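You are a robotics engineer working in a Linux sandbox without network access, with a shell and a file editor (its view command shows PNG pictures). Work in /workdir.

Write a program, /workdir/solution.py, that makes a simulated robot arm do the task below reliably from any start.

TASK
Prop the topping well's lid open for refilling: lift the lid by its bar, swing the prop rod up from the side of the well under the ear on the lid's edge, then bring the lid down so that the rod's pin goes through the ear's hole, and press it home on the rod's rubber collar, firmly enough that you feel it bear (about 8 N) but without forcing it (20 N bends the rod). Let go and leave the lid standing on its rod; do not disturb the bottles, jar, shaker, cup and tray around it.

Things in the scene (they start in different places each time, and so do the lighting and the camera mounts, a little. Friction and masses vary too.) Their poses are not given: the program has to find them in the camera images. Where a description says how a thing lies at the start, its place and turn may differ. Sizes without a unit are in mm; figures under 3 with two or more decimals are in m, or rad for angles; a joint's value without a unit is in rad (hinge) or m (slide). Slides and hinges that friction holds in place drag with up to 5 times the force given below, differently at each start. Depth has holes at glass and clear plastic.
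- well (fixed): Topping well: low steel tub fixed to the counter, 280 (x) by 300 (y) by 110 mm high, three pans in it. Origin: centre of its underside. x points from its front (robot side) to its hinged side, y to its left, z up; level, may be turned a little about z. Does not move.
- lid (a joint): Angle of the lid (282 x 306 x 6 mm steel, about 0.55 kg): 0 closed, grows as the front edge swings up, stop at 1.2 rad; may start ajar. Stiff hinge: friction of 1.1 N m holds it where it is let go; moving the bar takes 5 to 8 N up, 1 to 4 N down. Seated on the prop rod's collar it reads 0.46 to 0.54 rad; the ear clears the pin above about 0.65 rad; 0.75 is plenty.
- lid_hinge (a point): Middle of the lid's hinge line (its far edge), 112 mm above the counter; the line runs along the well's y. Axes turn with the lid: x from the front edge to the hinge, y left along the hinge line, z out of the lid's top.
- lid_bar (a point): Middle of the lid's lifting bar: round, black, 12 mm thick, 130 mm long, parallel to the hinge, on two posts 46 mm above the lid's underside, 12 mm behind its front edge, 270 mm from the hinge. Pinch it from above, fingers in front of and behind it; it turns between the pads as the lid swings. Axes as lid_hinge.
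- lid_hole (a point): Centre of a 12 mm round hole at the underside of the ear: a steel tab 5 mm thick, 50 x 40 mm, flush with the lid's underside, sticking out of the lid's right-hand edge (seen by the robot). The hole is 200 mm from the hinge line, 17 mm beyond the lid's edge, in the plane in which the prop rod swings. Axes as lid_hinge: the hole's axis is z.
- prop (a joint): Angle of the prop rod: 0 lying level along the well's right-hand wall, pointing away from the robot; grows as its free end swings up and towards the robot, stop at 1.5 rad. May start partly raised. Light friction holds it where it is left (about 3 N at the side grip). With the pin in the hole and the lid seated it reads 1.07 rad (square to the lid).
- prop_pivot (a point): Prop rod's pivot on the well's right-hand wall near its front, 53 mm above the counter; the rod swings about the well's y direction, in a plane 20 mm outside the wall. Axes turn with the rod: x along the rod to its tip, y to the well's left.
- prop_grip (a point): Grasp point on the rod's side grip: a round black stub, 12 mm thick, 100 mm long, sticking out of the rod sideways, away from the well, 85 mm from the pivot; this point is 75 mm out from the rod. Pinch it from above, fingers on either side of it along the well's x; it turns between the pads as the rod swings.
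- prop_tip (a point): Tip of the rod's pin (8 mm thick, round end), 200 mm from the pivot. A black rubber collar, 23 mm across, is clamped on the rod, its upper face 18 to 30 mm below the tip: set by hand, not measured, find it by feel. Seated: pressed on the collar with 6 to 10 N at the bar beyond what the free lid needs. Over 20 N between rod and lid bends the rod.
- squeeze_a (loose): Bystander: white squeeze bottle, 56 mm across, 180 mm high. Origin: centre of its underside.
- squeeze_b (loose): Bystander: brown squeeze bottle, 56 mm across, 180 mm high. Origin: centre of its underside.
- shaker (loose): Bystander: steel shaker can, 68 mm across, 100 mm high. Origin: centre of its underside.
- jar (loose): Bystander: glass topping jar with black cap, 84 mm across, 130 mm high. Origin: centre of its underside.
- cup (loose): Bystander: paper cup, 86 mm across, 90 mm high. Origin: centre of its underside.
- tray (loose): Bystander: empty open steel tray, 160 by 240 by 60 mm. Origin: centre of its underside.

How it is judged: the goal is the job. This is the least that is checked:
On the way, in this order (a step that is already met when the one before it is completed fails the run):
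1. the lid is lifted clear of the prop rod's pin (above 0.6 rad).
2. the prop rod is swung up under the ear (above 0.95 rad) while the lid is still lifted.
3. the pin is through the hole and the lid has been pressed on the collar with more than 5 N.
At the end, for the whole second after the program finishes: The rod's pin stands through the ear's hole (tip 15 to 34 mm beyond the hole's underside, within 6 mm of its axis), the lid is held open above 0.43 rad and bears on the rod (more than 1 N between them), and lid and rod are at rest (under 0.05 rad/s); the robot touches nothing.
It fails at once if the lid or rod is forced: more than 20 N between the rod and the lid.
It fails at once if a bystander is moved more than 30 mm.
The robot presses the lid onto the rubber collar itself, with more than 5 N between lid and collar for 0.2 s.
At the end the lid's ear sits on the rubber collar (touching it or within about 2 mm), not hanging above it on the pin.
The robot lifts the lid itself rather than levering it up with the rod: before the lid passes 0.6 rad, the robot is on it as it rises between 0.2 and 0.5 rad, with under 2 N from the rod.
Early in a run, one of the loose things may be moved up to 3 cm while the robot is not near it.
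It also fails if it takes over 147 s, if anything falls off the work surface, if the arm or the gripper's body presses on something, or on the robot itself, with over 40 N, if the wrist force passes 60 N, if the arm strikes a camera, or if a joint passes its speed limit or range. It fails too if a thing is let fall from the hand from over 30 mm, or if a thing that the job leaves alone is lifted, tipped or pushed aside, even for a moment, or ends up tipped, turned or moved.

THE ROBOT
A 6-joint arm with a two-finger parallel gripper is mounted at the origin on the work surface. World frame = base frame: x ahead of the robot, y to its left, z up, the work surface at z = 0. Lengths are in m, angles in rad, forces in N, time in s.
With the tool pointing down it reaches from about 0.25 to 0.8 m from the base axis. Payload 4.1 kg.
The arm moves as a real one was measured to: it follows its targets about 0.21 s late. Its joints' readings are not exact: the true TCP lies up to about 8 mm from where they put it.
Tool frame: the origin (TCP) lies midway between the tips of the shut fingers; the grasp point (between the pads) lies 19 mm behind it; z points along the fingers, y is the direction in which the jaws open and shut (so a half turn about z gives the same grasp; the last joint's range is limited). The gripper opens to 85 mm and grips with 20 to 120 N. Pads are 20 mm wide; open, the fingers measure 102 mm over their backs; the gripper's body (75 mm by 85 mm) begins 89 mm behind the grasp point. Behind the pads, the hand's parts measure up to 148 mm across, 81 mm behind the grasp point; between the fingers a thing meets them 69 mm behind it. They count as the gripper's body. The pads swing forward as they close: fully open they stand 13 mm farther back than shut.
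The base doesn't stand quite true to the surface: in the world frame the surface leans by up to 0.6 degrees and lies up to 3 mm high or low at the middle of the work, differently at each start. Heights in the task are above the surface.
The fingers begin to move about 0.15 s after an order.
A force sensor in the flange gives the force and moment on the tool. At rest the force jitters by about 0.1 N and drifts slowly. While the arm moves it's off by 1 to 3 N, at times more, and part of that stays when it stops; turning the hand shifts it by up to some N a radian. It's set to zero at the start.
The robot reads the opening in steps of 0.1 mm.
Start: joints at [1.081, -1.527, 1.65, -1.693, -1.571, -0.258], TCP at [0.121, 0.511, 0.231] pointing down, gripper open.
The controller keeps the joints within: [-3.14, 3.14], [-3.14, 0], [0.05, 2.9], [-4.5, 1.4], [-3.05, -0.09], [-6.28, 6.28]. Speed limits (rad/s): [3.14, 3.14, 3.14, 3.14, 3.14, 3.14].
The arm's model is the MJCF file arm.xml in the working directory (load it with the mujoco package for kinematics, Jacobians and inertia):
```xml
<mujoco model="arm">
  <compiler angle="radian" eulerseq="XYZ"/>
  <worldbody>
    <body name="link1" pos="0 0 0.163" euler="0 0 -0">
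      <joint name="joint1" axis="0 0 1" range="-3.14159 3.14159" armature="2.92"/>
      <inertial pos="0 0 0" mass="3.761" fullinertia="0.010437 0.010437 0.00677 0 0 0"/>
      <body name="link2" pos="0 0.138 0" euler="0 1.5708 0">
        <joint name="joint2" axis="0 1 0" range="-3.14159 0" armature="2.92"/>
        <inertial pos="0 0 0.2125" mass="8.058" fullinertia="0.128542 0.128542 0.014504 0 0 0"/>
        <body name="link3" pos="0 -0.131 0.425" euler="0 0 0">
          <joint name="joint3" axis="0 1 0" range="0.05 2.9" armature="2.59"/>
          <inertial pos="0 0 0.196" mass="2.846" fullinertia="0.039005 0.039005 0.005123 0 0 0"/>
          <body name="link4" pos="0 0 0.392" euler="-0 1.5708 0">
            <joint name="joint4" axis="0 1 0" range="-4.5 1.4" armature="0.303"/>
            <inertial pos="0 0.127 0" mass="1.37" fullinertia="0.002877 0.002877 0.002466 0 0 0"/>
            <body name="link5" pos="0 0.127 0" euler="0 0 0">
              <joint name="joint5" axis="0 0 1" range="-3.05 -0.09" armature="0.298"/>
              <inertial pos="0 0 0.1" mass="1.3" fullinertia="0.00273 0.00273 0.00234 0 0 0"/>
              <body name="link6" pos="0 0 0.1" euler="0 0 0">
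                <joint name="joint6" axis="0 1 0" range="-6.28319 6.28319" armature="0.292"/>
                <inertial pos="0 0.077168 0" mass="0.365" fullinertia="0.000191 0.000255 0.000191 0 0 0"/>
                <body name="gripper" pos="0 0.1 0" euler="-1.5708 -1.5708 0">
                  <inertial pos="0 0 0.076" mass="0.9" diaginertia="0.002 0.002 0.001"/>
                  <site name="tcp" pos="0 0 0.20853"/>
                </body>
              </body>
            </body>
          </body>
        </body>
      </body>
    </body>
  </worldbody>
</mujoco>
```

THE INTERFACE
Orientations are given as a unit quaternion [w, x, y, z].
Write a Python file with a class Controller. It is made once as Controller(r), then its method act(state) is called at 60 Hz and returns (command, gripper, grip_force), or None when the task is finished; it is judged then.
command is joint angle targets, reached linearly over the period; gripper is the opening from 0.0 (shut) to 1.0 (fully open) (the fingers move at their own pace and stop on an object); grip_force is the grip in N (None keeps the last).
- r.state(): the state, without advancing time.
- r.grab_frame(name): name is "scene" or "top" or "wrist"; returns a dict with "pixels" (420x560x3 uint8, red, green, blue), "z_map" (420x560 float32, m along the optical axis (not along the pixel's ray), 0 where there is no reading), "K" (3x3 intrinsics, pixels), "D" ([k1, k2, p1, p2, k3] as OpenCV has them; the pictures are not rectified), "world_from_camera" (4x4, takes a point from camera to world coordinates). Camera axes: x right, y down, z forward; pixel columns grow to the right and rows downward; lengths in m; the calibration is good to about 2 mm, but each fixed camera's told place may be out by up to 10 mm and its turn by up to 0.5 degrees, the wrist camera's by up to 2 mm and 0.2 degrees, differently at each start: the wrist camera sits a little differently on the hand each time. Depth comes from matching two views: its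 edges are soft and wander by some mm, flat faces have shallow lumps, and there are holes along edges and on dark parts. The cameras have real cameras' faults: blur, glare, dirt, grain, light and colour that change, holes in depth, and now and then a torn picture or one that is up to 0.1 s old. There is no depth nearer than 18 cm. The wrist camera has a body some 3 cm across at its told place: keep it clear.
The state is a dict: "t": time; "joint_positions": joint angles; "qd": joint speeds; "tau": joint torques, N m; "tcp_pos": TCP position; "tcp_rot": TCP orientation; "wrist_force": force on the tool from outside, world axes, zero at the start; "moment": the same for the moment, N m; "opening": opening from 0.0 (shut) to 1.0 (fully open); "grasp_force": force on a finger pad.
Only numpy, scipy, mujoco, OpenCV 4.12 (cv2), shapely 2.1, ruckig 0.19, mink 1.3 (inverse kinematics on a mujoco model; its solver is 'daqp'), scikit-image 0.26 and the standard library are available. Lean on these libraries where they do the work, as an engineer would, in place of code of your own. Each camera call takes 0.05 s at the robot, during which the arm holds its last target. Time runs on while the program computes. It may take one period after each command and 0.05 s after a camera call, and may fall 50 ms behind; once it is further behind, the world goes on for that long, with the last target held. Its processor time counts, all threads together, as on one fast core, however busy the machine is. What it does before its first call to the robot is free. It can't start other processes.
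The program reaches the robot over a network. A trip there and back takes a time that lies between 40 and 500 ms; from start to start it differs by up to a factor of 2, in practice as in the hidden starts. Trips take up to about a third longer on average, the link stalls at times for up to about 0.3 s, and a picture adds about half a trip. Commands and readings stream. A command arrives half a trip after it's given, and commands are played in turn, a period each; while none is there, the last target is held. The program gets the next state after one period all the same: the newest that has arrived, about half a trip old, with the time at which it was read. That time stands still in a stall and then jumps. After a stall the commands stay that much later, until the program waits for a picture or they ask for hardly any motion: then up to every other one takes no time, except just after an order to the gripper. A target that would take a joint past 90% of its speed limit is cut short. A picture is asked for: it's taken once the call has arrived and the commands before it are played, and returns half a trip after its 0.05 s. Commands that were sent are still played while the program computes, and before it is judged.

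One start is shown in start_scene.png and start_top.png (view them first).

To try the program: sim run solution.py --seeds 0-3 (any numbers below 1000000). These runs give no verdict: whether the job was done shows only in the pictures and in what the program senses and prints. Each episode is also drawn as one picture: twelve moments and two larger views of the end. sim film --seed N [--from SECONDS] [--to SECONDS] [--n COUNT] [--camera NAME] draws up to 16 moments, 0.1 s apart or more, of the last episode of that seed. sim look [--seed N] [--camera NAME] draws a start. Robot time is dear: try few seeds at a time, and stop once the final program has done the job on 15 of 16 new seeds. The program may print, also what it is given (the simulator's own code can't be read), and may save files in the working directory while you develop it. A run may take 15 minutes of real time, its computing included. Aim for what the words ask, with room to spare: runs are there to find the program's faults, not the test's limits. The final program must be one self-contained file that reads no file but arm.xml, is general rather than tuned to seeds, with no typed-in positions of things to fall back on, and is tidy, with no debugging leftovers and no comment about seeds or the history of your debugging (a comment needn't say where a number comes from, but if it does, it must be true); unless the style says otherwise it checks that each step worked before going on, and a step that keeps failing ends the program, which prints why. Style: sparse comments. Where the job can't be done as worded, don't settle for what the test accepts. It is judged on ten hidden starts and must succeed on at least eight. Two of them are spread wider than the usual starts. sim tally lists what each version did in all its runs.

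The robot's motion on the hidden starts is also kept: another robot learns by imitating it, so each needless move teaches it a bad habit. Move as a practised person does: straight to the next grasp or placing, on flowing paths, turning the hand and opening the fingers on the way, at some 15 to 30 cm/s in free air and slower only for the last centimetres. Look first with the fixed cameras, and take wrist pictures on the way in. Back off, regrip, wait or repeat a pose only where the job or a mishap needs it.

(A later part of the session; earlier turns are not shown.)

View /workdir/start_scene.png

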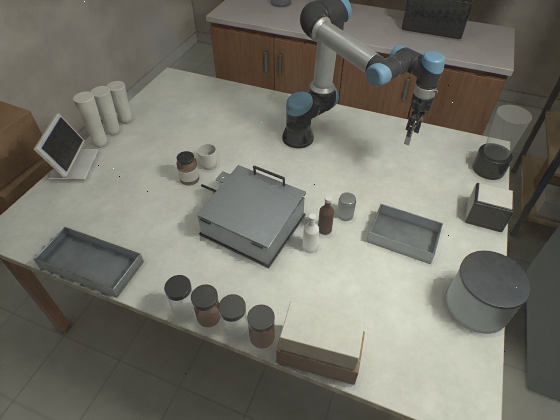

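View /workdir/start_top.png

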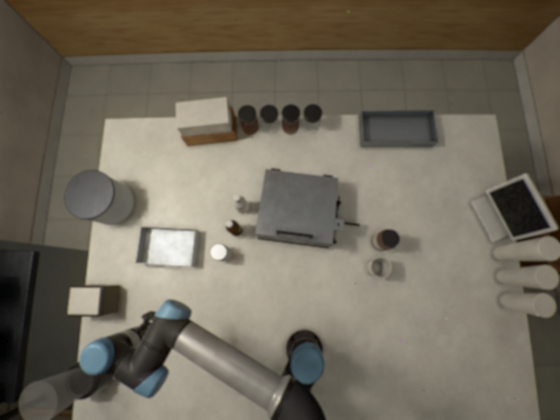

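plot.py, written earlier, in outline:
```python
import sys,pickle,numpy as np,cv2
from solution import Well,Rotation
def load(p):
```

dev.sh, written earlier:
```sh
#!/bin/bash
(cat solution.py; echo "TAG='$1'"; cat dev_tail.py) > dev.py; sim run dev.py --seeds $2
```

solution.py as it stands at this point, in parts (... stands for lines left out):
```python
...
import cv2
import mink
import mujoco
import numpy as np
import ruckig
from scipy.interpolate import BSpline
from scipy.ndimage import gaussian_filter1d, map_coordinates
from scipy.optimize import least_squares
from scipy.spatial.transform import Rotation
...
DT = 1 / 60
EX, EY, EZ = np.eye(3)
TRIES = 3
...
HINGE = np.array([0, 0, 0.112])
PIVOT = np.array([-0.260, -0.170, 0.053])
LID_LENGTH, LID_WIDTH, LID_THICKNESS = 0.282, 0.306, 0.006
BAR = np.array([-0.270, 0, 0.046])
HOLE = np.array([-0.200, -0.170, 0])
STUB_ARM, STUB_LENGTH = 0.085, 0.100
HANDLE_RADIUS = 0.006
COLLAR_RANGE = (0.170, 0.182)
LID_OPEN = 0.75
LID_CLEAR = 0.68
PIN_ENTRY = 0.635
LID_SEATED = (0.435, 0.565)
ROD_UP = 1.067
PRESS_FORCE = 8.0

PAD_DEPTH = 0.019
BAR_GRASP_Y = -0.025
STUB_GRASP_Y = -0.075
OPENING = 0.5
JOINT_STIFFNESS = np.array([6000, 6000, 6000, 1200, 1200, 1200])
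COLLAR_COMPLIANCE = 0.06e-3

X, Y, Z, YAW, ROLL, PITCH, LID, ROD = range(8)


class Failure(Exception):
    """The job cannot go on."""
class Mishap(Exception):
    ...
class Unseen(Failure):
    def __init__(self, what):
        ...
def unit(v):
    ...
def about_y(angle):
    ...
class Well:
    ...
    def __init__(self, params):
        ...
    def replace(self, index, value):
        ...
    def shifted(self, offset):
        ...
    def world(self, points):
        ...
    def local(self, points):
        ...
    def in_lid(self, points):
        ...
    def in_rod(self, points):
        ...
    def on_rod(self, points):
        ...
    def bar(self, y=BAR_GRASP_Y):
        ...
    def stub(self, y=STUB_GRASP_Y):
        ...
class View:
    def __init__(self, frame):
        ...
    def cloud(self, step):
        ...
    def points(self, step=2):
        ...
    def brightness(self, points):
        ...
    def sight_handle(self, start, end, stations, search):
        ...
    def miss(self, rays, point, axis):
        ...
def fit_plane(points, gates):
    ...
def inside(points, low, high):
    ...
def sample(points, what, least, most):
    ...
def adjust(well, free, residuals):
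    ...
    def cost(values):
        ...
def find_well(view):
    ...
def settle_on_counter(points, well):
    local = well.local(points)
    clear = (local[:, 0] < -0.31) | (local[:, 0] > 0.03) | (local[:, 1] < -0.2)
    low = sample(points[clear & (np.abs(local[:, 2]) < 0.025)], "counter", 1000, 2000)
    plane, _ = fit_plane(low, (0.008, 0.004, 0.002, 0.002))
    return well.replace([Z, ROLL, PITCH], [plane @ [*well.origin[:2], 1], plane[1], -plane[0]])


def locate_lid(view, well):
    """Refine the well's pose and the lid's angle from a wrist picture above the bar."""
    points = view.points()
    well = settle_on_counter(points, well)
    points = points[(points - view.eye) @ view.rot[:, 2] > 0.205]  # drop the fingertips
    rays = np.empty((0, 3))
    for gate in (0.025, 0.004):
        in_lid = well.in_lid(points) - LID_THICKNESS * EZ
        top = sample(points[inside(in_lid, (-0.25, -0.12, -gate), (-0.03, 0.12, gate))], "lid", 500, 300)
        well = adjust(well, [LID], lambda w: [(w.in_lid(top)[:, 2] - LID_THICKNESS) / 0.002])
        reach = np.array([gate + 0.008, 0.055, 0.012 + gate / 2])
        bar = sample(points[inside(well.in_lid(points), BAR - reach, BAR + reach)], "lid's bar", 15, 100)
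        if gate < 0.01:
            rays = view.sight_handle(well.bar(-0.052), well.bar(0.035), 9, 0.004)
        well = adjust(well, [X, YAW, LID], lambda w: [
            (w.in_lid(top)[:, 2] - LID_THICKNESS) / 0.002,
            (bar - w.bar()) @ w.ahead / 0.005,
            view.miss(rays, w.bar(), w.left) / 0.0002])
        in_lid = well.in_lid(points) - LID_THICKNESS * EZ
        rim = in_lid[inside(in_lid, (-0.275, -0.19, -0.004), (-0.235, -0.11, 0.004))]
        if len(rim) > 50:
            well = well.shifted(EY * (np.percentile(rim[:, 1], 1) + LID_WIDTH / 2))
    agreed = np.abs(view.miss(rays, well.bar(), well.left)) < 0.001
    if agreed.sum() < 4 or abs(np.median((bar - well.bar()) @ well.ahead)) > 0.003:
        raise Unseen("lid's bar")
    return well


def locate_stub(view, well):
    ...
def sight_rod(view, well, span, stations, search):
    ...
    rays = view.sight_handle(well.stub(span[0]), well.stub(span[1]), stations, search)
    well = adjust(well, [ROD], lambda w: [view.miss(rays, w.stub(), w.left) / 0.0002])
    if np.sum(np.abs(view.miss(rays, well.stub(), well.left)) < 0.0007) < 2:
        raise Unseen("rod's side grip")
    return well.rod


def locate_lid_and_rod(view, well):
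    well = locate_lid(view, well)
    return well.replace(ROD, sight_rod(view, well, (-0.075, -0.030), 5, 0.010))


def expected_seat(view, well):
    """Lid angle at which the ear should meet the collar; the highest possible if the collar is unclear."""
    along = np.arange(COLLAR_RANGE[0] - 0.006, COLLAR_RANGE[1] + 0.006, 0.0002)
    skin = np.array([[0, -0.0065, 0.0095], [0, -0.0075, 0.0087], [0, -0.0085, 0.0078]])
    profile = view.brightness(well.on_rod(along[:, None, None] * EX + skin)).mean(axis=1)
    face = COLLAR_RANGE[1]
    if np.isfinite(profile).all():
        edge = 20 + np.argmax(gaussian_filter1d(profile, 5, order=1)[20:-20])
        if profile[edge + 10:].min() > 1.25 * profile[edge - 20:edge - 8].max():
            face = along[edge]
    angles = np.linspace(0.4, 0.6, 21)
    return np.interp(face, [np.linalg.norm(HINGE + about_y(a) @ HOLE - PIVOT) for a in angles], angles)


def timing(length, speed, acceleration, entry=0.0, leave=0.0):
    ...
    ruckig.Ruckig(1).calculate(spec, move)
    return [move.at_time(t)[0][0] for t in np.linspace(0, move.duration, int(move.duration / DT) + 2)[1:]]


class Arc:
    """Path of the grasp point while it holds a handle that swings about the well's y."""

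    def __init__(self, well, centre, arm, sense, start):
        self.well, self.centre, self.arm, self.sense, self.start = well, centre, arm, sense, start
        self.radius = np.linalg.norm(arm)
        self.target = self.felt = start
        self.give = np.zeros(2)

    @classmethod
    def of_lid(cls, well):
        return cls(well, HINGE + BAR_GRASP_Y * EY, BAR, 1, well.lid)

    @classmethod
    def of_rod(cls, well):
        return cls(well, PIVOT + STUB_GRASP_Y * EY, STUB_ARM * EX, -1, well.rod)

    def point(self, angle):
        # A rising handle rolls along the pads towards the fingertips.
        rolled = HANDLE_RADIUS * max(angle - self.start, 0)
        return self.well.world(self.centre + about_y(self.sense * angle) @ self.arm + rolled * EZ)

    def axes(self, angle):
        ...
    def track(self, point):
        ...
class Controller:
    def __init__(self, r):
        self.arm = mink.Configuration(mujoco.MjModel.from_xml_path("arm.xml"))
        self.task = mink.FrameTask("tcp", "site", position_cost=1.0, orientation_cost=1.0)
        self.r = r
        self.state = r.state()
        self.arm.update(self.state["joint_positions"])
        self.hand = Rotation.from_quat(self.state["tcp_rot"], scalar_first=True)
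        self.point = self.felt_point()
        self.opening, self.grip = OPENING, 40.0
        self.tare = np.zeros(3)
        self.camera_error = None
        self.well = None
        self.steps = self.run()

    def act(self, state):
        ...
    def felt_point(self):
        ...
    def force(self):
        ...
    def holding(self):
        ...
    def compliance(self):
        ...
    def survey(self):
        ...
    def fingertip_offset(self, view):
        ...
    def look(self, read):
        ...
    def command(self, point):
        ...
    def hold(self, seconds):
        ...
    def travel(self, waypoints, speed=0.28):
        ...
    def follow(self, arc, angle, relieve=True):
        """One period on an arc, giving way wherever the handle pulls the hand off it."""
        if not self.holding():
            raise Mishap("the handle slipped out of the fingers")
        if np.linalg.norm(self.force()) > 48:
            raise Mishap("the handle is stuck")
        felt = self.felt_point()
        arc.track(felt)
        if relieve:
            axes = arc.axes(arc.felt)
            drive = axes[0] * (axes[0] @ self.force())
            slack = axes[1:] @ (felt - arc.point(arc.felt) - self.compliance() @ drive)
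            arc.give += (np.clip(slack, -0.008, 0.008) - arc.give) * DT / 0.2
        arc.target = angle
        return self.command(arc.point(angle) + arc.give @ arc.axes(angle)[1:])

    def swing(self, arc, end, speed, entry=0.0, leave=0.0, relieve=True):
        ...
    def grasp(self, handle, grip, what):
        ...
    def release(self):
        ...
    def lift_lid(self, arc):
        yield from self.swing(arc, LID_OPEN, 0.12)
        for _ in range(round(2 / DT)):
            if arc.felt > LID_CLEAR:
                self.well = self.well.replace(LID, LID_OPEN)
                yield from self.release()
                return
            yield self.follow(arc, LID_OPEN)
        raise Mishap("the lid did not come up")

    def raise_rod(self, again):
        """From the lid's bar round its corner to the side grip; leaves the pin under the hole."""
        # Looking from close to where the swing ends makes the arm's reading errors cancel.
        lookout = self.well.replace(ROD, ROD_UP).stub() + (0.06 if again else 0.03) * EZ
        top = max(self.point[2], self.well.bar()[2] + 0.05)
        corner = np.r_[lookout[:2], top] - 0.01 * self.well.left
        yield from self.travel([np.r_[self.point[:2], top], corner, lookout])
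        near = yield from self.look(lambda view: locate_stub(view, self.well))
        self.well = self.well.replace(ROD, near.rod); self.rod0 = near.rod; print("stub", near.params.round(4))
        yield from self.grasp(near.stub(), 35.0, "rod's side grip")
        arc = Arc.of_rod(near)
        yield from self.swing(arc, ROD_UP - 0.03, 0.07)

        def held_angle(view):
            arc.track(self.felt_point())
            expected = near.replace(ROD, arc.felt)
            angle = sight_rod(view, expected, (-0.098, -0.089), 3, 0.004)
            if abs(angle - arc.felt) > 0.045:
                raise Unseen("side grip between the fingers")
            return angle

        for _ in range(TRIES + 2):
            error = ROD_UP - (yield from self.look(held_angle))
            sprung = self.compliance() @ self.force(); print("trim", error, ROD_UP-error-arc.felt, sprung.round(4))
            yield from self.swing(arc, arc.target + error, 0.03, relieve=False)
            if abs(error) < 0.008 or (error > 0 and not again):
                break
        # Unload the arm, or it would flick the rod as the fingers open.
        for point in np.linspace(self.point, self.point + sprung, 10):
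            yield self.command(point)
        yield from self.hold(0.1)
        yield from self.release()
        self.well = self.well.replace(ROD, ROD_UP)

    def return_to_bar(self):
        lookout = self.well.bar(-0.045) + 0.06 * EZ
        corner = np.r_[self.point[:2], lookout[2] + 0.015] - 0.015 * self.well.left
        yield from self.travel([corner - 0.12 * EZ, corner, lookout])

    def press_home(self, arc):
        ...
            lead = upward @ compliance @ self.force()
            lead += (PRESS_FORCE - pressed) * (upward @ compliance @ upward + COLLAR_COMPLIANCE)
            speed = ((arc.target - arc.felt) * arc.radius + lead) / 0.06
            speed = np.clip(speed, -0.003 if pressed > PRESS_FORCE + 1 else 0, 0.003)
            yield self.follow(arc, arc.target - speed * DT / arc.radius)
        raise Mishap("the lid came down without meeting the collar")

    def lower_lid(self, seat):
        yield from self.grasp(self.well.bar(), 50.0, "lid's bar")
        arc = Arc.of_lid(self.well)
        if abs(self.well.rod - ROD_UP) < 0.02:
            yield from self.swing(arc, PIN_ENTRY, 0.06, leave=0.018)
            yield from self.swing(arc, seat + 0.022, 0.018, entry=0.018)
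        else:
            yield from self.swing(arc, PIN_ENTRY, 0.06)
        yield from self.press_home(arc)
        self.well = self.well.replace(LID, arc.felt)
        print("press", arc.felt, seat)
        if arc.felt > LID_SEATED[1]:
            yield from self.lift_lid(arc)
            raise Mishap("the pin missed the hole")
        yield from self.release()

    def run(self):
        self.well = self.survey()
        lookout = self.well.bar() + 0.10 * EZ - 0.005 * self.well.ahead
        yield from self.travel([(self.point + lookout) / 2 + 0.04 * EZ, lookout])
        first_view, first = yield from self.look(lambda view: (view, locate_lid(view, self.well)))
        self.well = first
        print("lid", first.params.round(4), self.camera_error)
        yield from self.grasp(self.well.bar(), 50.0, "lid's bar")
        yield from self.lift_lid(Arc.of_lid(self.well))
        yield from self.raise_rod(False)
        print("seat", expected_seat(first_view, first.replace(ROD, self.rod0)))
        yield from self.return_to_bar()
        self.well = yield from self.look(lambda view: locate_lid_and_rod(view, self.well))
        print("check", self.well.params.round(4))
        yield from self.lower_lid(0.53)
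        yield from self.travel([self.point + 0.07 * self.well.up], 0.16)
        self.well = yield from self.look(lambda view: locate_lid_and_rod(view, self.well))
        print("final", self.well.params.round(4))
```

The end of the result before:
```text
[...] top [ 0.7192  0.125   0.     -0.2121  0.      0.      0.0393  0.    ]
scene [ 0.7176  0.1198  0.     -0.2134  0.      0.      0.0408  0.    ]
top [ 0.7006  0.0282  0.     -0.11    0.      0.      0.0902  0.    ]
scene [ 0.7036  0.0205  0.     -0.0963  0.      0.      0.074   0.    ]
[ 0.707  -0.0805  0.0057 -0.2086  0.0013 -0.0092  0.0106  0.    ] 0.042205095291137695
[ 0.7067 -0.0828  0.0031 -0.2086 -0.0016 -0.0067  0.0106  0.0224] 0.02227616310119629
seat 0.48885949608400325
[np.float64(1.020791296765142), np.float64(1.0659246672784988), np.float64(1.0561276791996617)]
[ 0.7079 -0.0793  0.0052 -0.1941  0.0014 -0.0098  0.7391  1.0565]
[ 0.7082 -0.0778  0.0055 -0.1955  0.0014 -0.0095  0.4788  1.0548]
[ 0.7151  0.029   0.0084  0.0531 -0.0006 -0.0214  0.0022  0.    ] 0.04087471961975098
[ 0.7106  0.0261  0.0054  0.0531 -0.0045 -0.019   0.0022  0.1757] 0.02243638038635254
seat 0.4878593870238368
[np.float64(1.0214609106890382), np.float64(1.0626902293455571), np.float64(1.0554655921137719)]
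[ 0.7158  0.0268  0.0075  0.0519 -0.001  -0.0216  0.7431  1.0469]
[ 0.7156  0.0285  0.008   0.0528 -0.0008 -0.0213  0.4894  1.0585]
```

```bash
cd /workdir; python - <<'E'
s=open('solution.py').read()
a=s.index('        if gate < 0.01:\n'); b=s.index('    agreed = np.abs(view.miss(rays, well.bar()')
s=s[:a]+'''        rim = lid_rim(points, well)
        if gate < 0.01:
            rays = view.sight_handle(well.bar(-0.052), well.bar(0.035), 9, 0.004)
        well = adjust(well, [X, Y, YAW, LID], lambda w: [
            (w.in_lid(top)[:, 2] - LID_THICKNESS) / 0.002,
            (w.in_lid(rim)[:, 1] + LID_WIDTH / 2) / 0.0006,
            (bar - w.bar()) @ w.ahead / 0.01,
            view.miss(rays, w.bar(), w.left) / 0.0004])
'''+s[b:]
s=s.replace('''def locate_lid(view, well):''','''def lid_rim(points, well):
    """Points along the lid's right-hand edge, leaving out the ear."""
    in_lid = well.in_lid(points) - LID_THICKNESS * EZ
    near = inside(in_lid, (-0.275, -0.19, -0.003), (-0.01, -0.11, 0.003)) & (np.abs(in_lid[:, 0] - HOLE[0]) > 0.035)
    points, in_lid = points[near], in_lid[near]
    strips = np.floor(in_lid[:, 0] / 0.015)
    rim = []
    for strip in np.unique(strips):
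        members = np.flatnonzero(strips == strip)
        if len(members) > 20:
            rim.append(points[members[np.argsort(in_lid[members, 1])[2]]])
    return np.reshape(rim, (-1, 3))


def locate_lid(view, well):''')
open('solution.py','w').write(s)
E
cat > t1.py <<'E'
from solution import *
import pickle,glob,time
np.set_printoptions(precision=4,suppress=True,linewidth=150)
for p in sorted(glob.glob('data/r_a*.pkl')):
    fr=[f[2] for f in pickle.load(open(p,'rb'))['frames']]; w=find_well(View(fr[0]))
    t=time.time();w=locate_lid(View(fr[1]),w); print(w.params,time.time()-t)
    print((w.in_lid(lid_rim(View(fr[1]).points(),w))[:,1]+.153)*1e3)
    t=time.time();w2=locate_stub(View(fr[3]),w); print(w2.params,time.time()-t)
    print('seat',expected_seat(View(fr[1]),w.replace(ROD,w2.rod)))
    print([sight_rod(View(fr[k]),w2.replace(ROD,1.04),(-.098,-.089),3,.004) for k in (4,5,6)])
    print(locate_lid_and_rod(View(fr[7]),w.replace([LID,ROD],[.75,1.067])).params)
    print(locate_lid_and_rod(View(fr[9]),w.replace([LID,ROD],[.5,1.067])).params)
E
python t1.py
```

```text
[ 0.7078 -0.0764  0.0057 -0.193   0.0013 -0.0092  0.0104  0.    ] 0.048985958099365234
[ 2.0449  0.2249  0.0801  0.1154 -0.147  -0.1883 -0.5294 -0.3459 -0.5563  1.057  -0.5964 -0.5941  1.0849  1.2027  2.8765]
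[ 0.7033 -0.0794  0.0031 -0.193  -0.0017 -0.0068  0.0104  0.0227] 0.023026466369628906
seat 0.4828588417230045
[np.float64(1.0222848064495436), np.float64(1.067700300486449), np.float64(1.057899498046114)]
[ 0.7083 -0.078   0.0053 -0.1907  0.0011 -0.0099  0.7381  1.0661]
[ 0.7084 -0.0772  0.0056 -0.1933  0.0017 -0.0095  0.478   1.0624]
[ 0.7151  0.0302  0.0084  0.0539 -0.0006 -0.0214  0.0022  0.    ] 0.0532076358795166
[-0.457   0.658  -1.0819  0.8459 -0.5076  0.9743  0.7589 -1.0456 -0.975   0.3142 -0.1021 -0.0461 -0.1875 -0.1952 16.0289]
[ 0.7104  0.0262  0.0056  0.0539 -0.004  -0.0192  0.0022  0.176 ] 0.023045063018798828
seat 0.48885949608400325
[np.float64(1.0214598877277496), np.float64(1.0626913747765154), np.float64(1.055466426171539)]
[ 0.7158  0.0288  0.0075  0.0573 -0.0009 -0.0215  0.7418  1.0625]
[ 0.7157  0.0297  0.008   0.0569 -0.0005 -0.0214  0.4879  1.0719]
```

```bash
cd /workdir; python - <<'E'
s=open('solution.py').read()
s=s.replace('''+ LID_WIDTH / 2) / 0.0006,''','''+ LID_WIDTH / 2) / 0.001,''').replace('''view.miss(rays, w.bar(), w.left) / 0.0004])''','''view.miss(rays, w.bar(), w.left) / ray_noise])''')
s=s.replace('''    rays = np.empty((0, 3))
''','''    # On a shut lid the bar's outline runs into the lid's front edge.
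    rays, ray_noise = np.empty((0, 3)), 0.0001 if well.lid > 0.3 else 0.0006
''')
a=s.index('def locate_lid_and_rod'); b=s.index('def expected_seat')
s=s[:a]+'''def inspect(view, well):
    """The lid's pose, and how far the raised rod is from its place (None if it does not show)."""
    well = locate_lid(view, well.replace(ROD, ROD_UP))
    try:
        return well, sight_rod(view, well, (-0.075, -0.030), 5, 0.010) - ROD_UP
    except Unseen:
        return well, None


'''+s[b:]
a=s.index('    def lower_lid')
s=s[:a]+'''    def lower_lid(self, seat, aligned):
        yield from self.grasp(self.well.bar(), BAR_GRIP, "lid's bar")
        arc = Arc.of_lid(self.well)
        if aligned:
            yield from self.swing(arc, PIN_ENTRY, 0.06, leave=0.02)
            yield from self.swing(arc, seat + 0.02, 0.02, entry=0.02)
        else:
            yield from self.swing(arc, PIN_ENTRY, 0.06)
        yield from self.press_home(arc)
        print("press", arc.felt, seat)
        if arc.felt > LID_SEATED[1]:
            yield from self.lift_lid(arc)
            raise Mishap("the pin missed the hole")
        yield from self.release()

    def recover(self):
        yield from self.release()
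        yield from self.return_to_bar()
        self.well = yield from self.look(lambda view: locate_lid(view, self.well))

    def run(self):
        self.well = self.survey()
        lookout = self.well.bar() + 0.10 * EZ - 0.005 * self.well.ahead
        yield from self.travel([(self.point + lookout) / 2 + 0.04 * EZ, lookout])
        overview, at_start = yield from self.look(lambda view: (view, locate_lid(view, self.well)))
        self.well = at_start
        print("lid", at_start.params, self.camera_error)
        for attempt in range(1, TRIES + 1):
            try:
                if self.well.lid < LID_CLEAR:
                    yield from self.grasp(self.well.bar(), BAR_GRIP, "lid's bar")
                    yield from self.lift_lid(Arc.of_lid(self.well))
                yield from self.raise_rod()
                yield from self.return_to_bar()
                self.well, rod_error = yield from self.look(lambda view: inspect(view, self.well))
                print("check", self.well.params, rod_error)
                if self.well.lid < PIN_ENTRY or abs(rod_error or 0) > 0.035:
                    print(f"Try {attempt}: the pin is not under the hole")
                    continue
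                seat = expected_seat(overview, at_start.replace(ROD, self.rod_at_start))
                yield from self.lower_lid(seat, aligned=rod_error is not None and abs(rod_error) < 0.024)
                yield from self.travel([self.point + 0.06 * self.well.up], 0.16)
                self.well, rod_error = yield from self.look(lambda view: inspect(view, self.well))
                print("final", self.well.params, rod_error)
                if LID_SEATED[0] < self.well.lid < LID_SEATED[1] and abs(rod_error or 0) < 0.06:
                    print(f"Done: the lid stands on its rod at {self.well.lid:.2f} rad")
                    return
                print(f"Try {attempt}: the lid is not standing on its rod")
            except Mishap as why:
                print(f"Try {attempt}: {why}")
                yield from self.recover()
        raise Failure(f"the lid is not propped after {TRIES} tries")
'''
s=s.replace('''        self.well = self.well.replace(ROD, near.rod); self.rod0 = near.rod; print''','''        if not again:
            self.rod_at_start = near.rod
        print''')
s=s.replace("def raise_rod(self, again):","def raise_rod(self):").replace("        # Looking from close to","        again = self.rod_at_start is not None\n        # Looking from close to")
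s=s.replace("        self.well = None\n","        self.well = None\n        self.rod_at_start = None\n")
s=s.replace('''        yield from self.release()
        self.well = self.well.replace(ROD, ROD_UP)
''','''        yield from self.release()
''')
s=s.replace("near.stub(), 35.0,","near.stub(), STUB_GRIP,").replace("OPENING = 0.5\n","OPENING = 0.5\nBAR_GRIP, STUB_GRIP = 50.0, 35.0\n").replace("OPENING, 40.0","OPENING, BAR_GRIP")
s=s.replace('''        corner = np.r_[self.point[:2], lookout[2] + 0.015] - 0.015 * self.well.left
        yield from self.travel([corner - 0.12 * EZ, corner, lookout])
''','''        corner = np.r_[self.point[:2], max(lookout[2] + 0.015, self.point[2] + 0.03)]
        yield from self.travel([(self.point + corner) / 2, corner - 0.01 * self.well.left, lookout])
''')
s=s.replace('''        arc.track(felt)
        if relieve:''','''        arc.track(felt)
        self.well = self.well.replace(arc.joint, arc.felt)
        if relieve:''')
s=s.replace('''    def __init__(self, well, centre, arm, sense, start):
        self.well, self.centre, self.arm, self.sense, self.start = well, centre, arm, sense, start
        self.radius = np.linalg.norm(arm)
        self.target = self.felt = start
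        self.give = np.zeros(2)

    @classmethod
    def of_lid(cls, well):
        return cls(well, HINGE + BAR_GRASP_Y * EY, BAR, 1, well.lid)

    @classmethod
    def of_rod(cls, well):
        return cls(well, PIVOT + STUB_GRASP_Y * EY, STUB_ARM * EX, -1, well.rod)
''','''    def __init__(self, well, joint):
        self.well, self.joint = well, joint
        if joint == LID:
            self.centre, self.arm, self.sense = HINGE + BAR_GRASP_Y * EY, BAR, 1
        else:
            self.centre, self.arm, self.sense = PIVOT + STUB_GRASP_Y * EY, STUB_ARM * EX, -1
        self.radius = np.linalg.norm(self.arm)
        self.start = self.target = self.felt = well.params[joint]
        self.give = np.zeros(2)
''').replace("Arc.of_lid(self.well)","Arc(self.well, LID)").replace("Arc.of_rod(near)","Arc(near, ROD)")
open('solution.py','w').write(s)
s=open('t1.py').read()
s=s.replace("print(locate_lid_and_rod(View(fr[7]),w.replace([LID,ROD],[.75,1.067])).params)","a,e=inspect(View(fr[7]),w.replace(LID,.75));print(a.params,e)").replace("print(locate_lid_and_rod(View(fr[9]),w.replace([LID,ROD],[.5,1.067])).params)","a,e=inspect(View(fr[9]),w.replace(LID,.5));print(a.params,e)")
open('t1.py','w').write(s)
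E
python t1.py && ./dev.sh b 0-1 && python plot.py data/r_b*
```

View /workdir/a.png

```text
[ 0.7079 -0.0763  0.0057 -0.1925  0.0013 -0.0092  0.0105  0.    ] 0.04201912879943848
[ 2.0551  0.227   0.0785  0.1065 -0.1962 -0.2439 -0.5954 -0.419  -0.6424  0.9655 -0.6972 -0.6985  0.9731  1.08    1.1423]
[ 0.7032 -0.0793  0.0031 -0.1925 -0.0017 -0.0067  0.0105  0.0225] 0.019052982330322266
seat 0.481858732662838
[np.float64(1.0222826657632604), np.float64(1.0679161821818983), np.float64(1.0581071138321978)]
[ 0.7085 -0.0783  0.0053 -0.1937  0.0011 -0.0099  0.7373  1.067 ] -0.005002616907551882
[ 0.7083 -0.0773  0.0056 -0.1948  0.0018 -0.0096  0.4786  1.067 ] -0.009873793233916128
[ 0.7151  0.0303  0.0084  0.0541 -0.0006 -0.0214  0.0022  0.    ] 0.03732442855834961
[-0.4522  0.6597 -1.0818  0.8424 -0.5293  0.9487  0.7313 -1.0779 -1.0099  0.276  -0.1449 -0.0911 -0.238  -0.2483 15.9743]
[ 0.7103  0.0262  0.0055  0.0541 -0.004  -0.0191  0.0022  0.1758] 0.019542455673217773
seat 0.48885949608400325
[np.float64(1.0214578600396966), np.float64(1.0631344577195418), np.float64(1.0554681169531464)]
[ 0.7158  0.0283  0.0075  0.0527 -0.0009 -0.0215  0.7425  1.067 ] -0.016951754554816123
[ 0.7157  0.0294  0.008   0.0543 -0.0005 -0.0214  0.4883  1.067 ] -0.0022884695983100833
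seed 0: ran (34.56 s, 0.16 s of it while the program computed)
  peaks (forces smoothed over 0.04 s; joint_speed as a share of its limit): {'wrist_N': 18.77, 'joint_speed': 0.27}
  printed:
    lid [ 0.7213 -0.0382  0.0108 -0.2279  0.0005 -0.0123  0.069   0.    ] 0.0012192426044305774
    stub [ 0.7153 -0.0419  0.0083 -0.2279 -0.0027 -0.0098  0.75    0.1587]
    trim 0.04064358842497273 -0.001953335943948087 [ 0.0006  0.0005 -0.0004]
    check [ 0.7211 -0.0404  0.0097 -0.2296  0.     -0.0126  0.7459  1.067 ] -0.01253911074132752
    press 0.5139360791102845 0.5098599545102241
    final [ 0.7214 -0.0396  0.0103 -0.2285  0.0005 -0.0124  0.5088  1.067 ] -0.010790297821392514
    Done: the lid stands on its rod at 0.51 rad
    data/r_b_721_-46.pkl
seed 1: ran (31.28 s, 0.28 s of it while the program computed)
  peaks (forces smoothed over 0.04 s; joint_speed as a share of its limit): {'wrist_N': 18.61, 'joint_speed': 0.3}
  printed:
    lid [ 0.6917  0.2307  0.006   0.2348 -0.0008 -0.0031  0.0174  0.    ] -5.342776900368364e-05
    stub [ 0.6888  0.225   0.0035  0.2348 -0.0046 -0.002   0.75    0.2399]
    trim 0.04925083550253784 -0.009192190750874962 [ 0.0004  0.0008 -0.0005]
    check [ 0.6922  0.2287  0.0048  0.2377 -0.0008 -0.0032  0.7459  1.067 ] -0.004519936896211885
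    press 0.5016641965506359 0.5028598148734853
    final [ 0.692   0.2298  0.0054  0.2372 -0.0003 -0.0032  0.4995  1.067 ] -0.010500859597979417
    Done: the lid stands on its rod at 0.50 rad
    data/r_b_683_228.pkl
seed 0 drawn, picture: /workdir/pics/film_13_0.png
seed 1 drawn, picture: /workdir/pics/film_13_1.png
2 run
```

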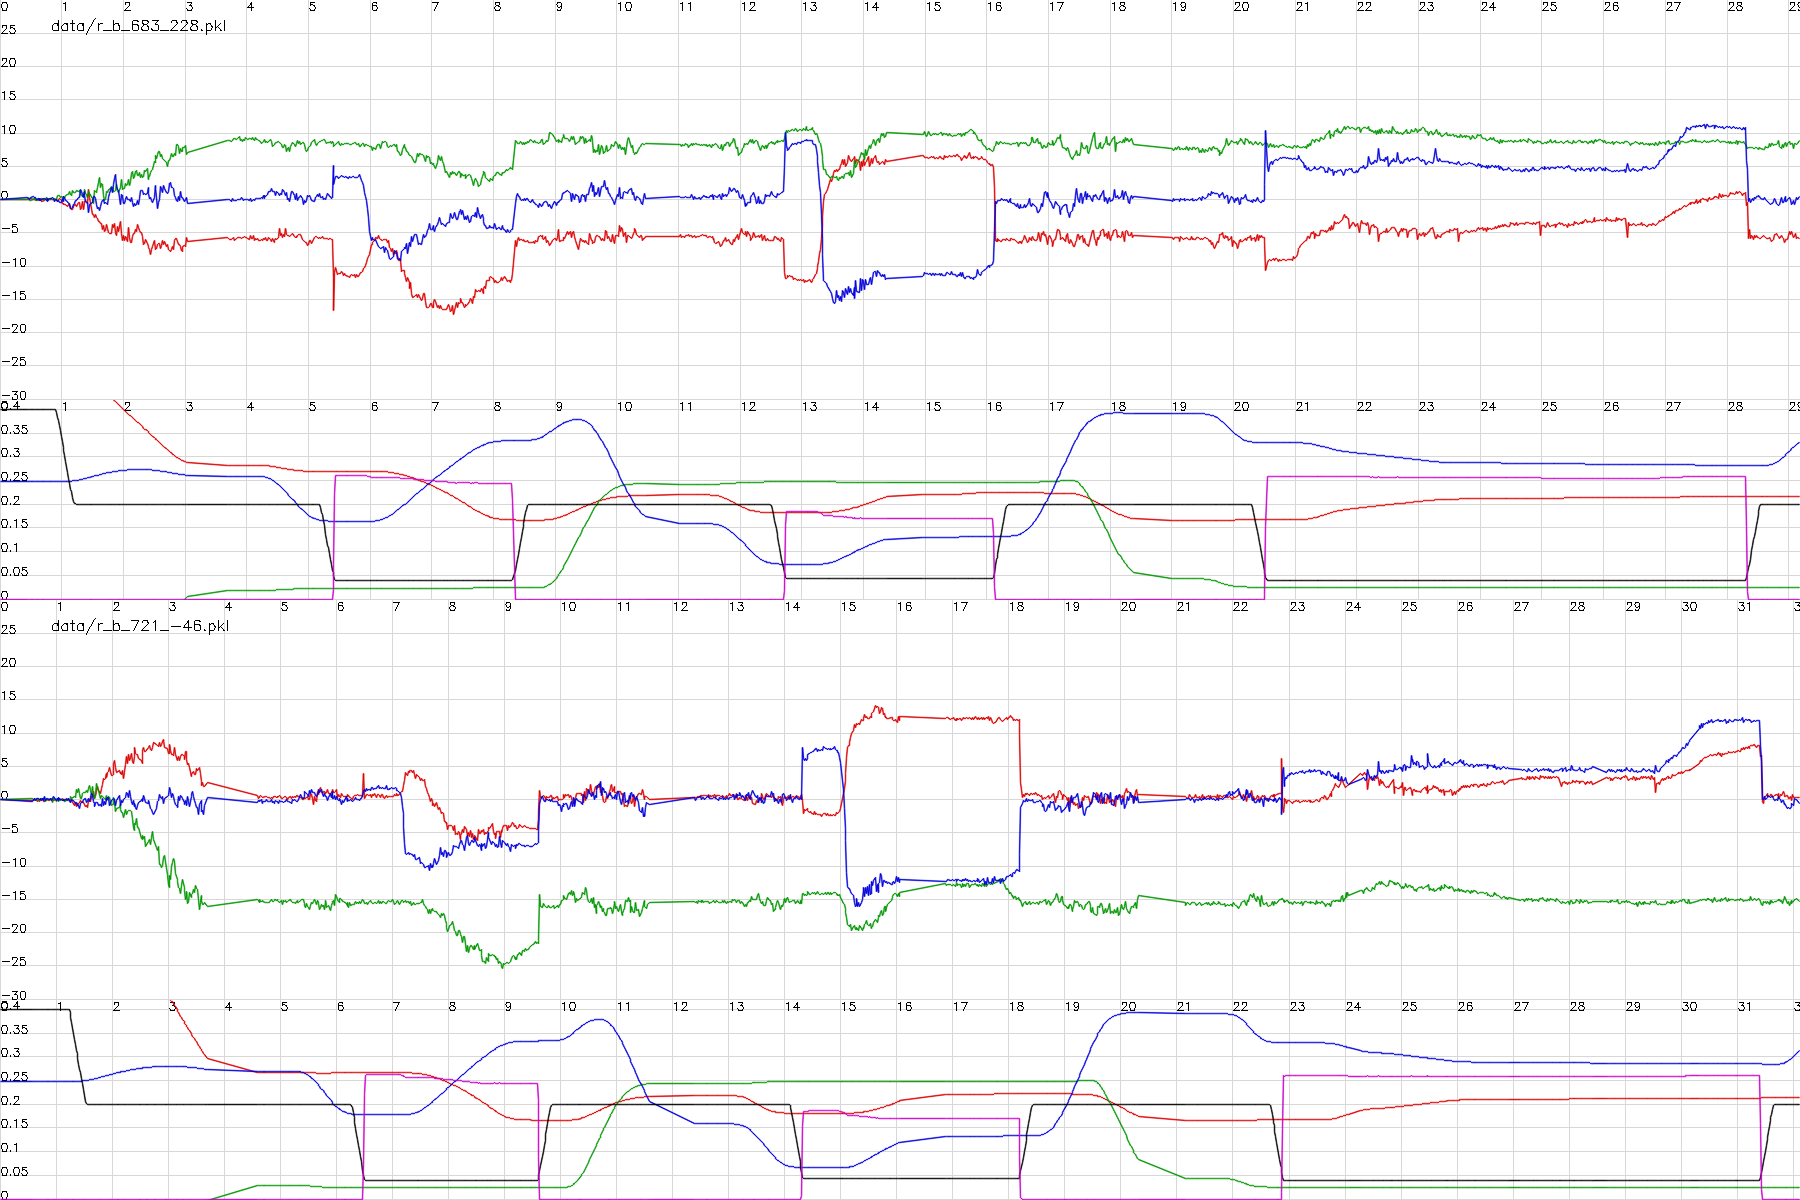

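```bash
cd /workdir; cat > press.py <<'E'
from plot import *
from solution import *
ims=[];crops=[]
for p in sys.argv[1:]:
    d=load(p); w=d['w']; t=d['t']; ph=np.array([c[2] for c in d['cmd']]); fr=d['frames']
    i0=np.flatnonzero(np.char.startswith(ph,'lower_lid/swing'))[0]; i1=len(t)
    tare=[f for f in fr if f[1]<i0][-1][3]['wrist_force']
    L=w.local(d['P'])[i0:]-HINGE; th=np.arctan2(L[:,2],-L[:,0]); F=(d['F'][i0:]-tare)@w.rot
    Lc=w.local(d['C'])[i0:]-HINGE; thc=np.arctan2(Lc[:,2],-Lc[:,0])
    Ft=F[:,0]*np.sin(th)+F[:,2]*np.cos(th); Fr=-F[:,0]*np.cos(th)+F[:,2]*np.sin(th)
    held=d['g'][i0:]>20; e=np.flatnonzero(held)[-1]; s=(th-th[e])*274
    from scipy.ndimage import median_filter
    Fm=median_filter(Ft,5); base=np.median(Ft[held&(s>1.2)&(s<5)]); free=np.median(Ft[held&(s>35)&(s<50)])
    tt=t[i0:]; over=tt[held&(Fm-base>5)&(s<2)]; ip=np.flatnonzero(np.char.endswith(ph,'press_home'))
    ent=held&(th-.1688>.58)&(th-.1688<.635)
    a=np.flatnonzero(np.char.startswith(ph,'raise_rod/swing'))
    print(p[7:],'base %.1f free %.1f peak %.1f end %.1f  >5N %.2fs entry bump %.1f creep %.1fs  %.1fmm total %.1fs'%(base,free,Fm[held&(s<2)].max()-base,np.median(Ft[e-12:e-2])-base,np.ptp(over) if len(over) else 0,Fm[ent].max()-free,t[ip[-1]]-t[ip[0]],(thc[ip[0]-i0]-th[e])*274,t[-1]))
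    A=panel(tt,[Ft,Fr,F[:,1],s,(thc-th[e])*274],-6,24,2,W=1000,H=260,name=p)
    sl=slice(a[0]-30,a[-1]+90); tare=[f for f in fr if f[1]<a[0]][-1][3]['wrist_force']; F=(d['F'][sl]-tare)@w.rot; x=w.local(d['P'][sl])[:,0]; xc=w.local(d['C'][sl])[:,0]
    B=panel(t[sl],[F[:,0],F[:,1],F[:,2],(x-x.min())*3e3-15,(xc-x.min())*3e3-15],-25,25,5,W=540,H=260)
    v=View(fr[-1][2]); c=(w.world(HINGE+about_y(w.lid)@HOLE)-v.eye)@v.rot; u=(v.K@c/c[2]).astype(int); y0=max(u[1]-32,0)
    C=cv2.resize((255*(fr[-1][2]['pixels'][y0:y0+65,u[0]-35:u[0]+30,::-1]/255)**.6).astype(np.uint8),(260,260),interpolation=cv2.INTER_CUBIC)
    ims.append(np.hstack([A,B,C]))
cv2.imwrite('a.png',np.vstack(ims))
E
python press.py data/r_b*
```

View /workdir/a.png

```bash
cd /workdir; sim film --seed 1 --from 8 --to 18.5 --n 16 --camera scene
```

```text
b_683_228.pkl base 4.9 free 4.4 peak 7.7 end 7.6  >5N 1.04s entry bump 0.7 creep 4.8s  5.9mm total 29.2s
b_721_-46.pkl base 5.2 free 2.9 peak 9.1 end 8.9  >5N 1.10s entry bump 2.0 creep 5.5s  4.4mm total 32.1s
```

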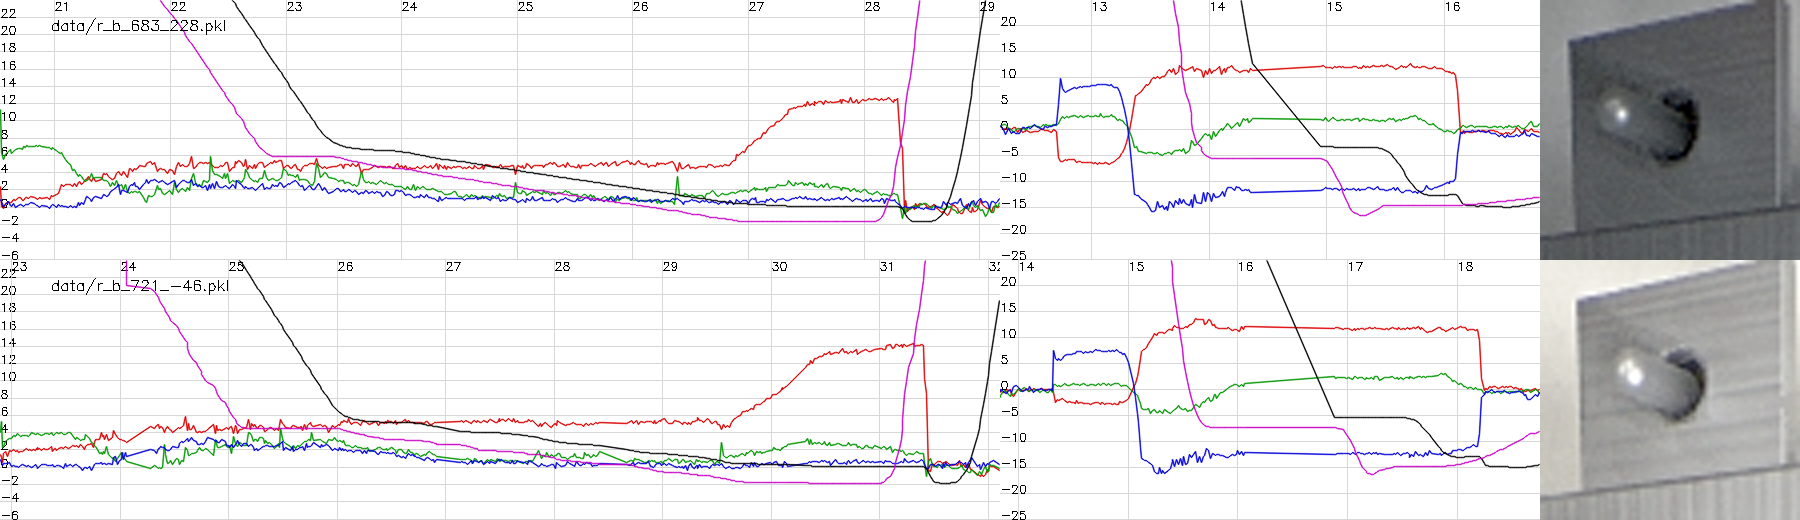

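```text
picture: /workdir/pics/part_0_1.png
```

View /workdir/pics/part_0_1.png

```bash
cd /workdir; python - <<'E'
from plot import *
from solution import *
import glob
for p in glob.glob('data/r_b*'):
    d=load(p)
    for n,i,f,s in d['frames'][1:]:
        R=Rotation.from_quat(s['tcp_rot'],scalar_first=True)
        print(d['cmd'][i-1][2],((R.inv().apply(f['world_from_camera'][:3,3]-s['tcp_pos'])-[.069737,-.016178,-.188626])*1e3).round(2), ((s['tcp_pos']-.019*R.apply(EZ)-d['C'][i-1])*1e3).round(2))
E
```

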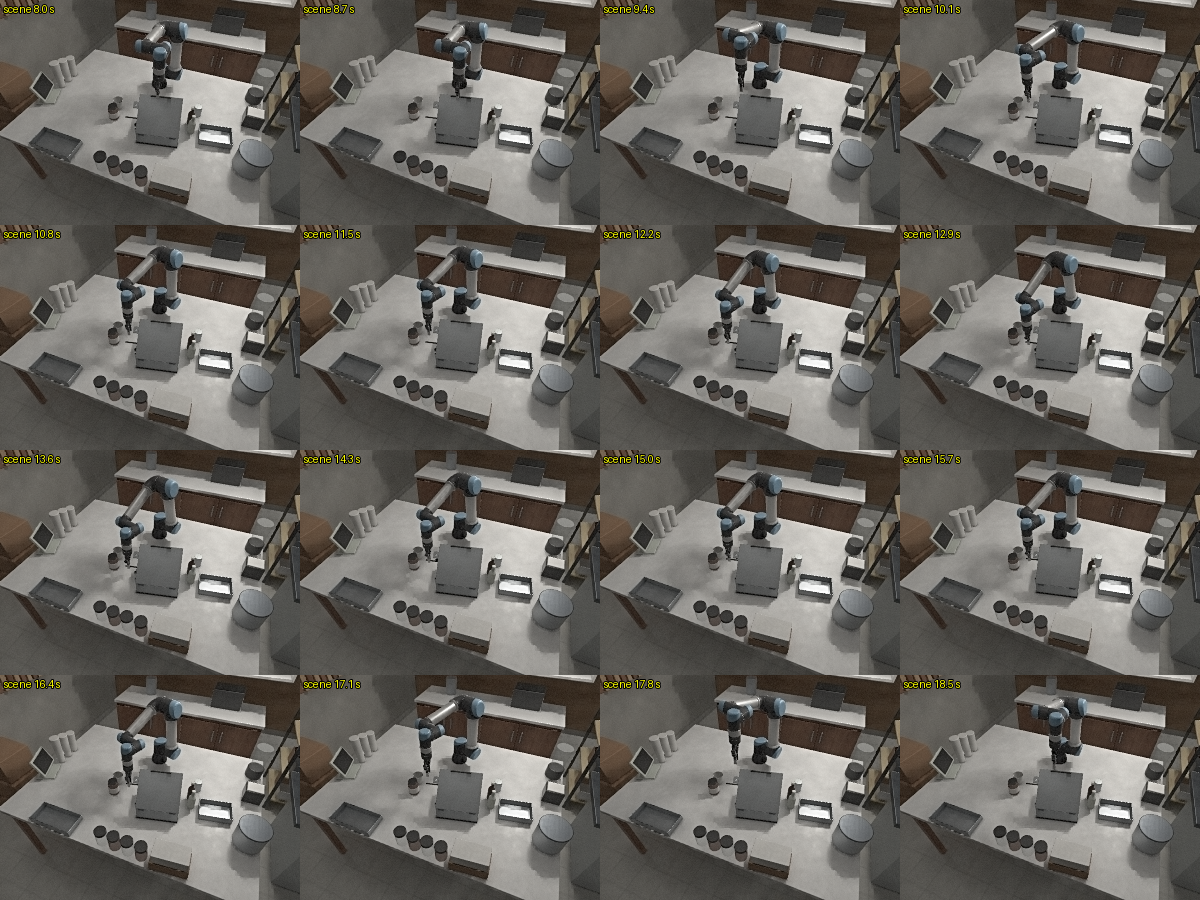

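```text
look/hold [-0.65 -0.01 -0.06] [-0.05  0.07  0.01]
raise_rod/look/hold [ 0.02 -0.03 -0.65] [ 0.   -0.01  0.11]
raise_rod/look/hold [-0.   -0.21  0.14] [ 0.63  0.68 -0.36]
look/hold [ 0.67  0.15 -0.02] [ 0.   -0.1   0.01]
look/hold [-0.   -0.01  0.61] [ 0.01 -0.   -0.08]
look/hold [-0.61  0.24 -0.03] [-0.02  0.04  0.01]
raise_rod/look/hold [ 0.03 -0.05 -0.98] [ 0.   -0.    0.07]
raise_rod/look/hold [-0.01 -0.27  0.21] [ 0.74  0.41 -0.34]
look/hold [ 0.73  0.16 -0.03] [-0.01 -0.03  0.01]
look/hold [-0.   -0.02  0.56] [ 0.   -0.   -0.03]
```

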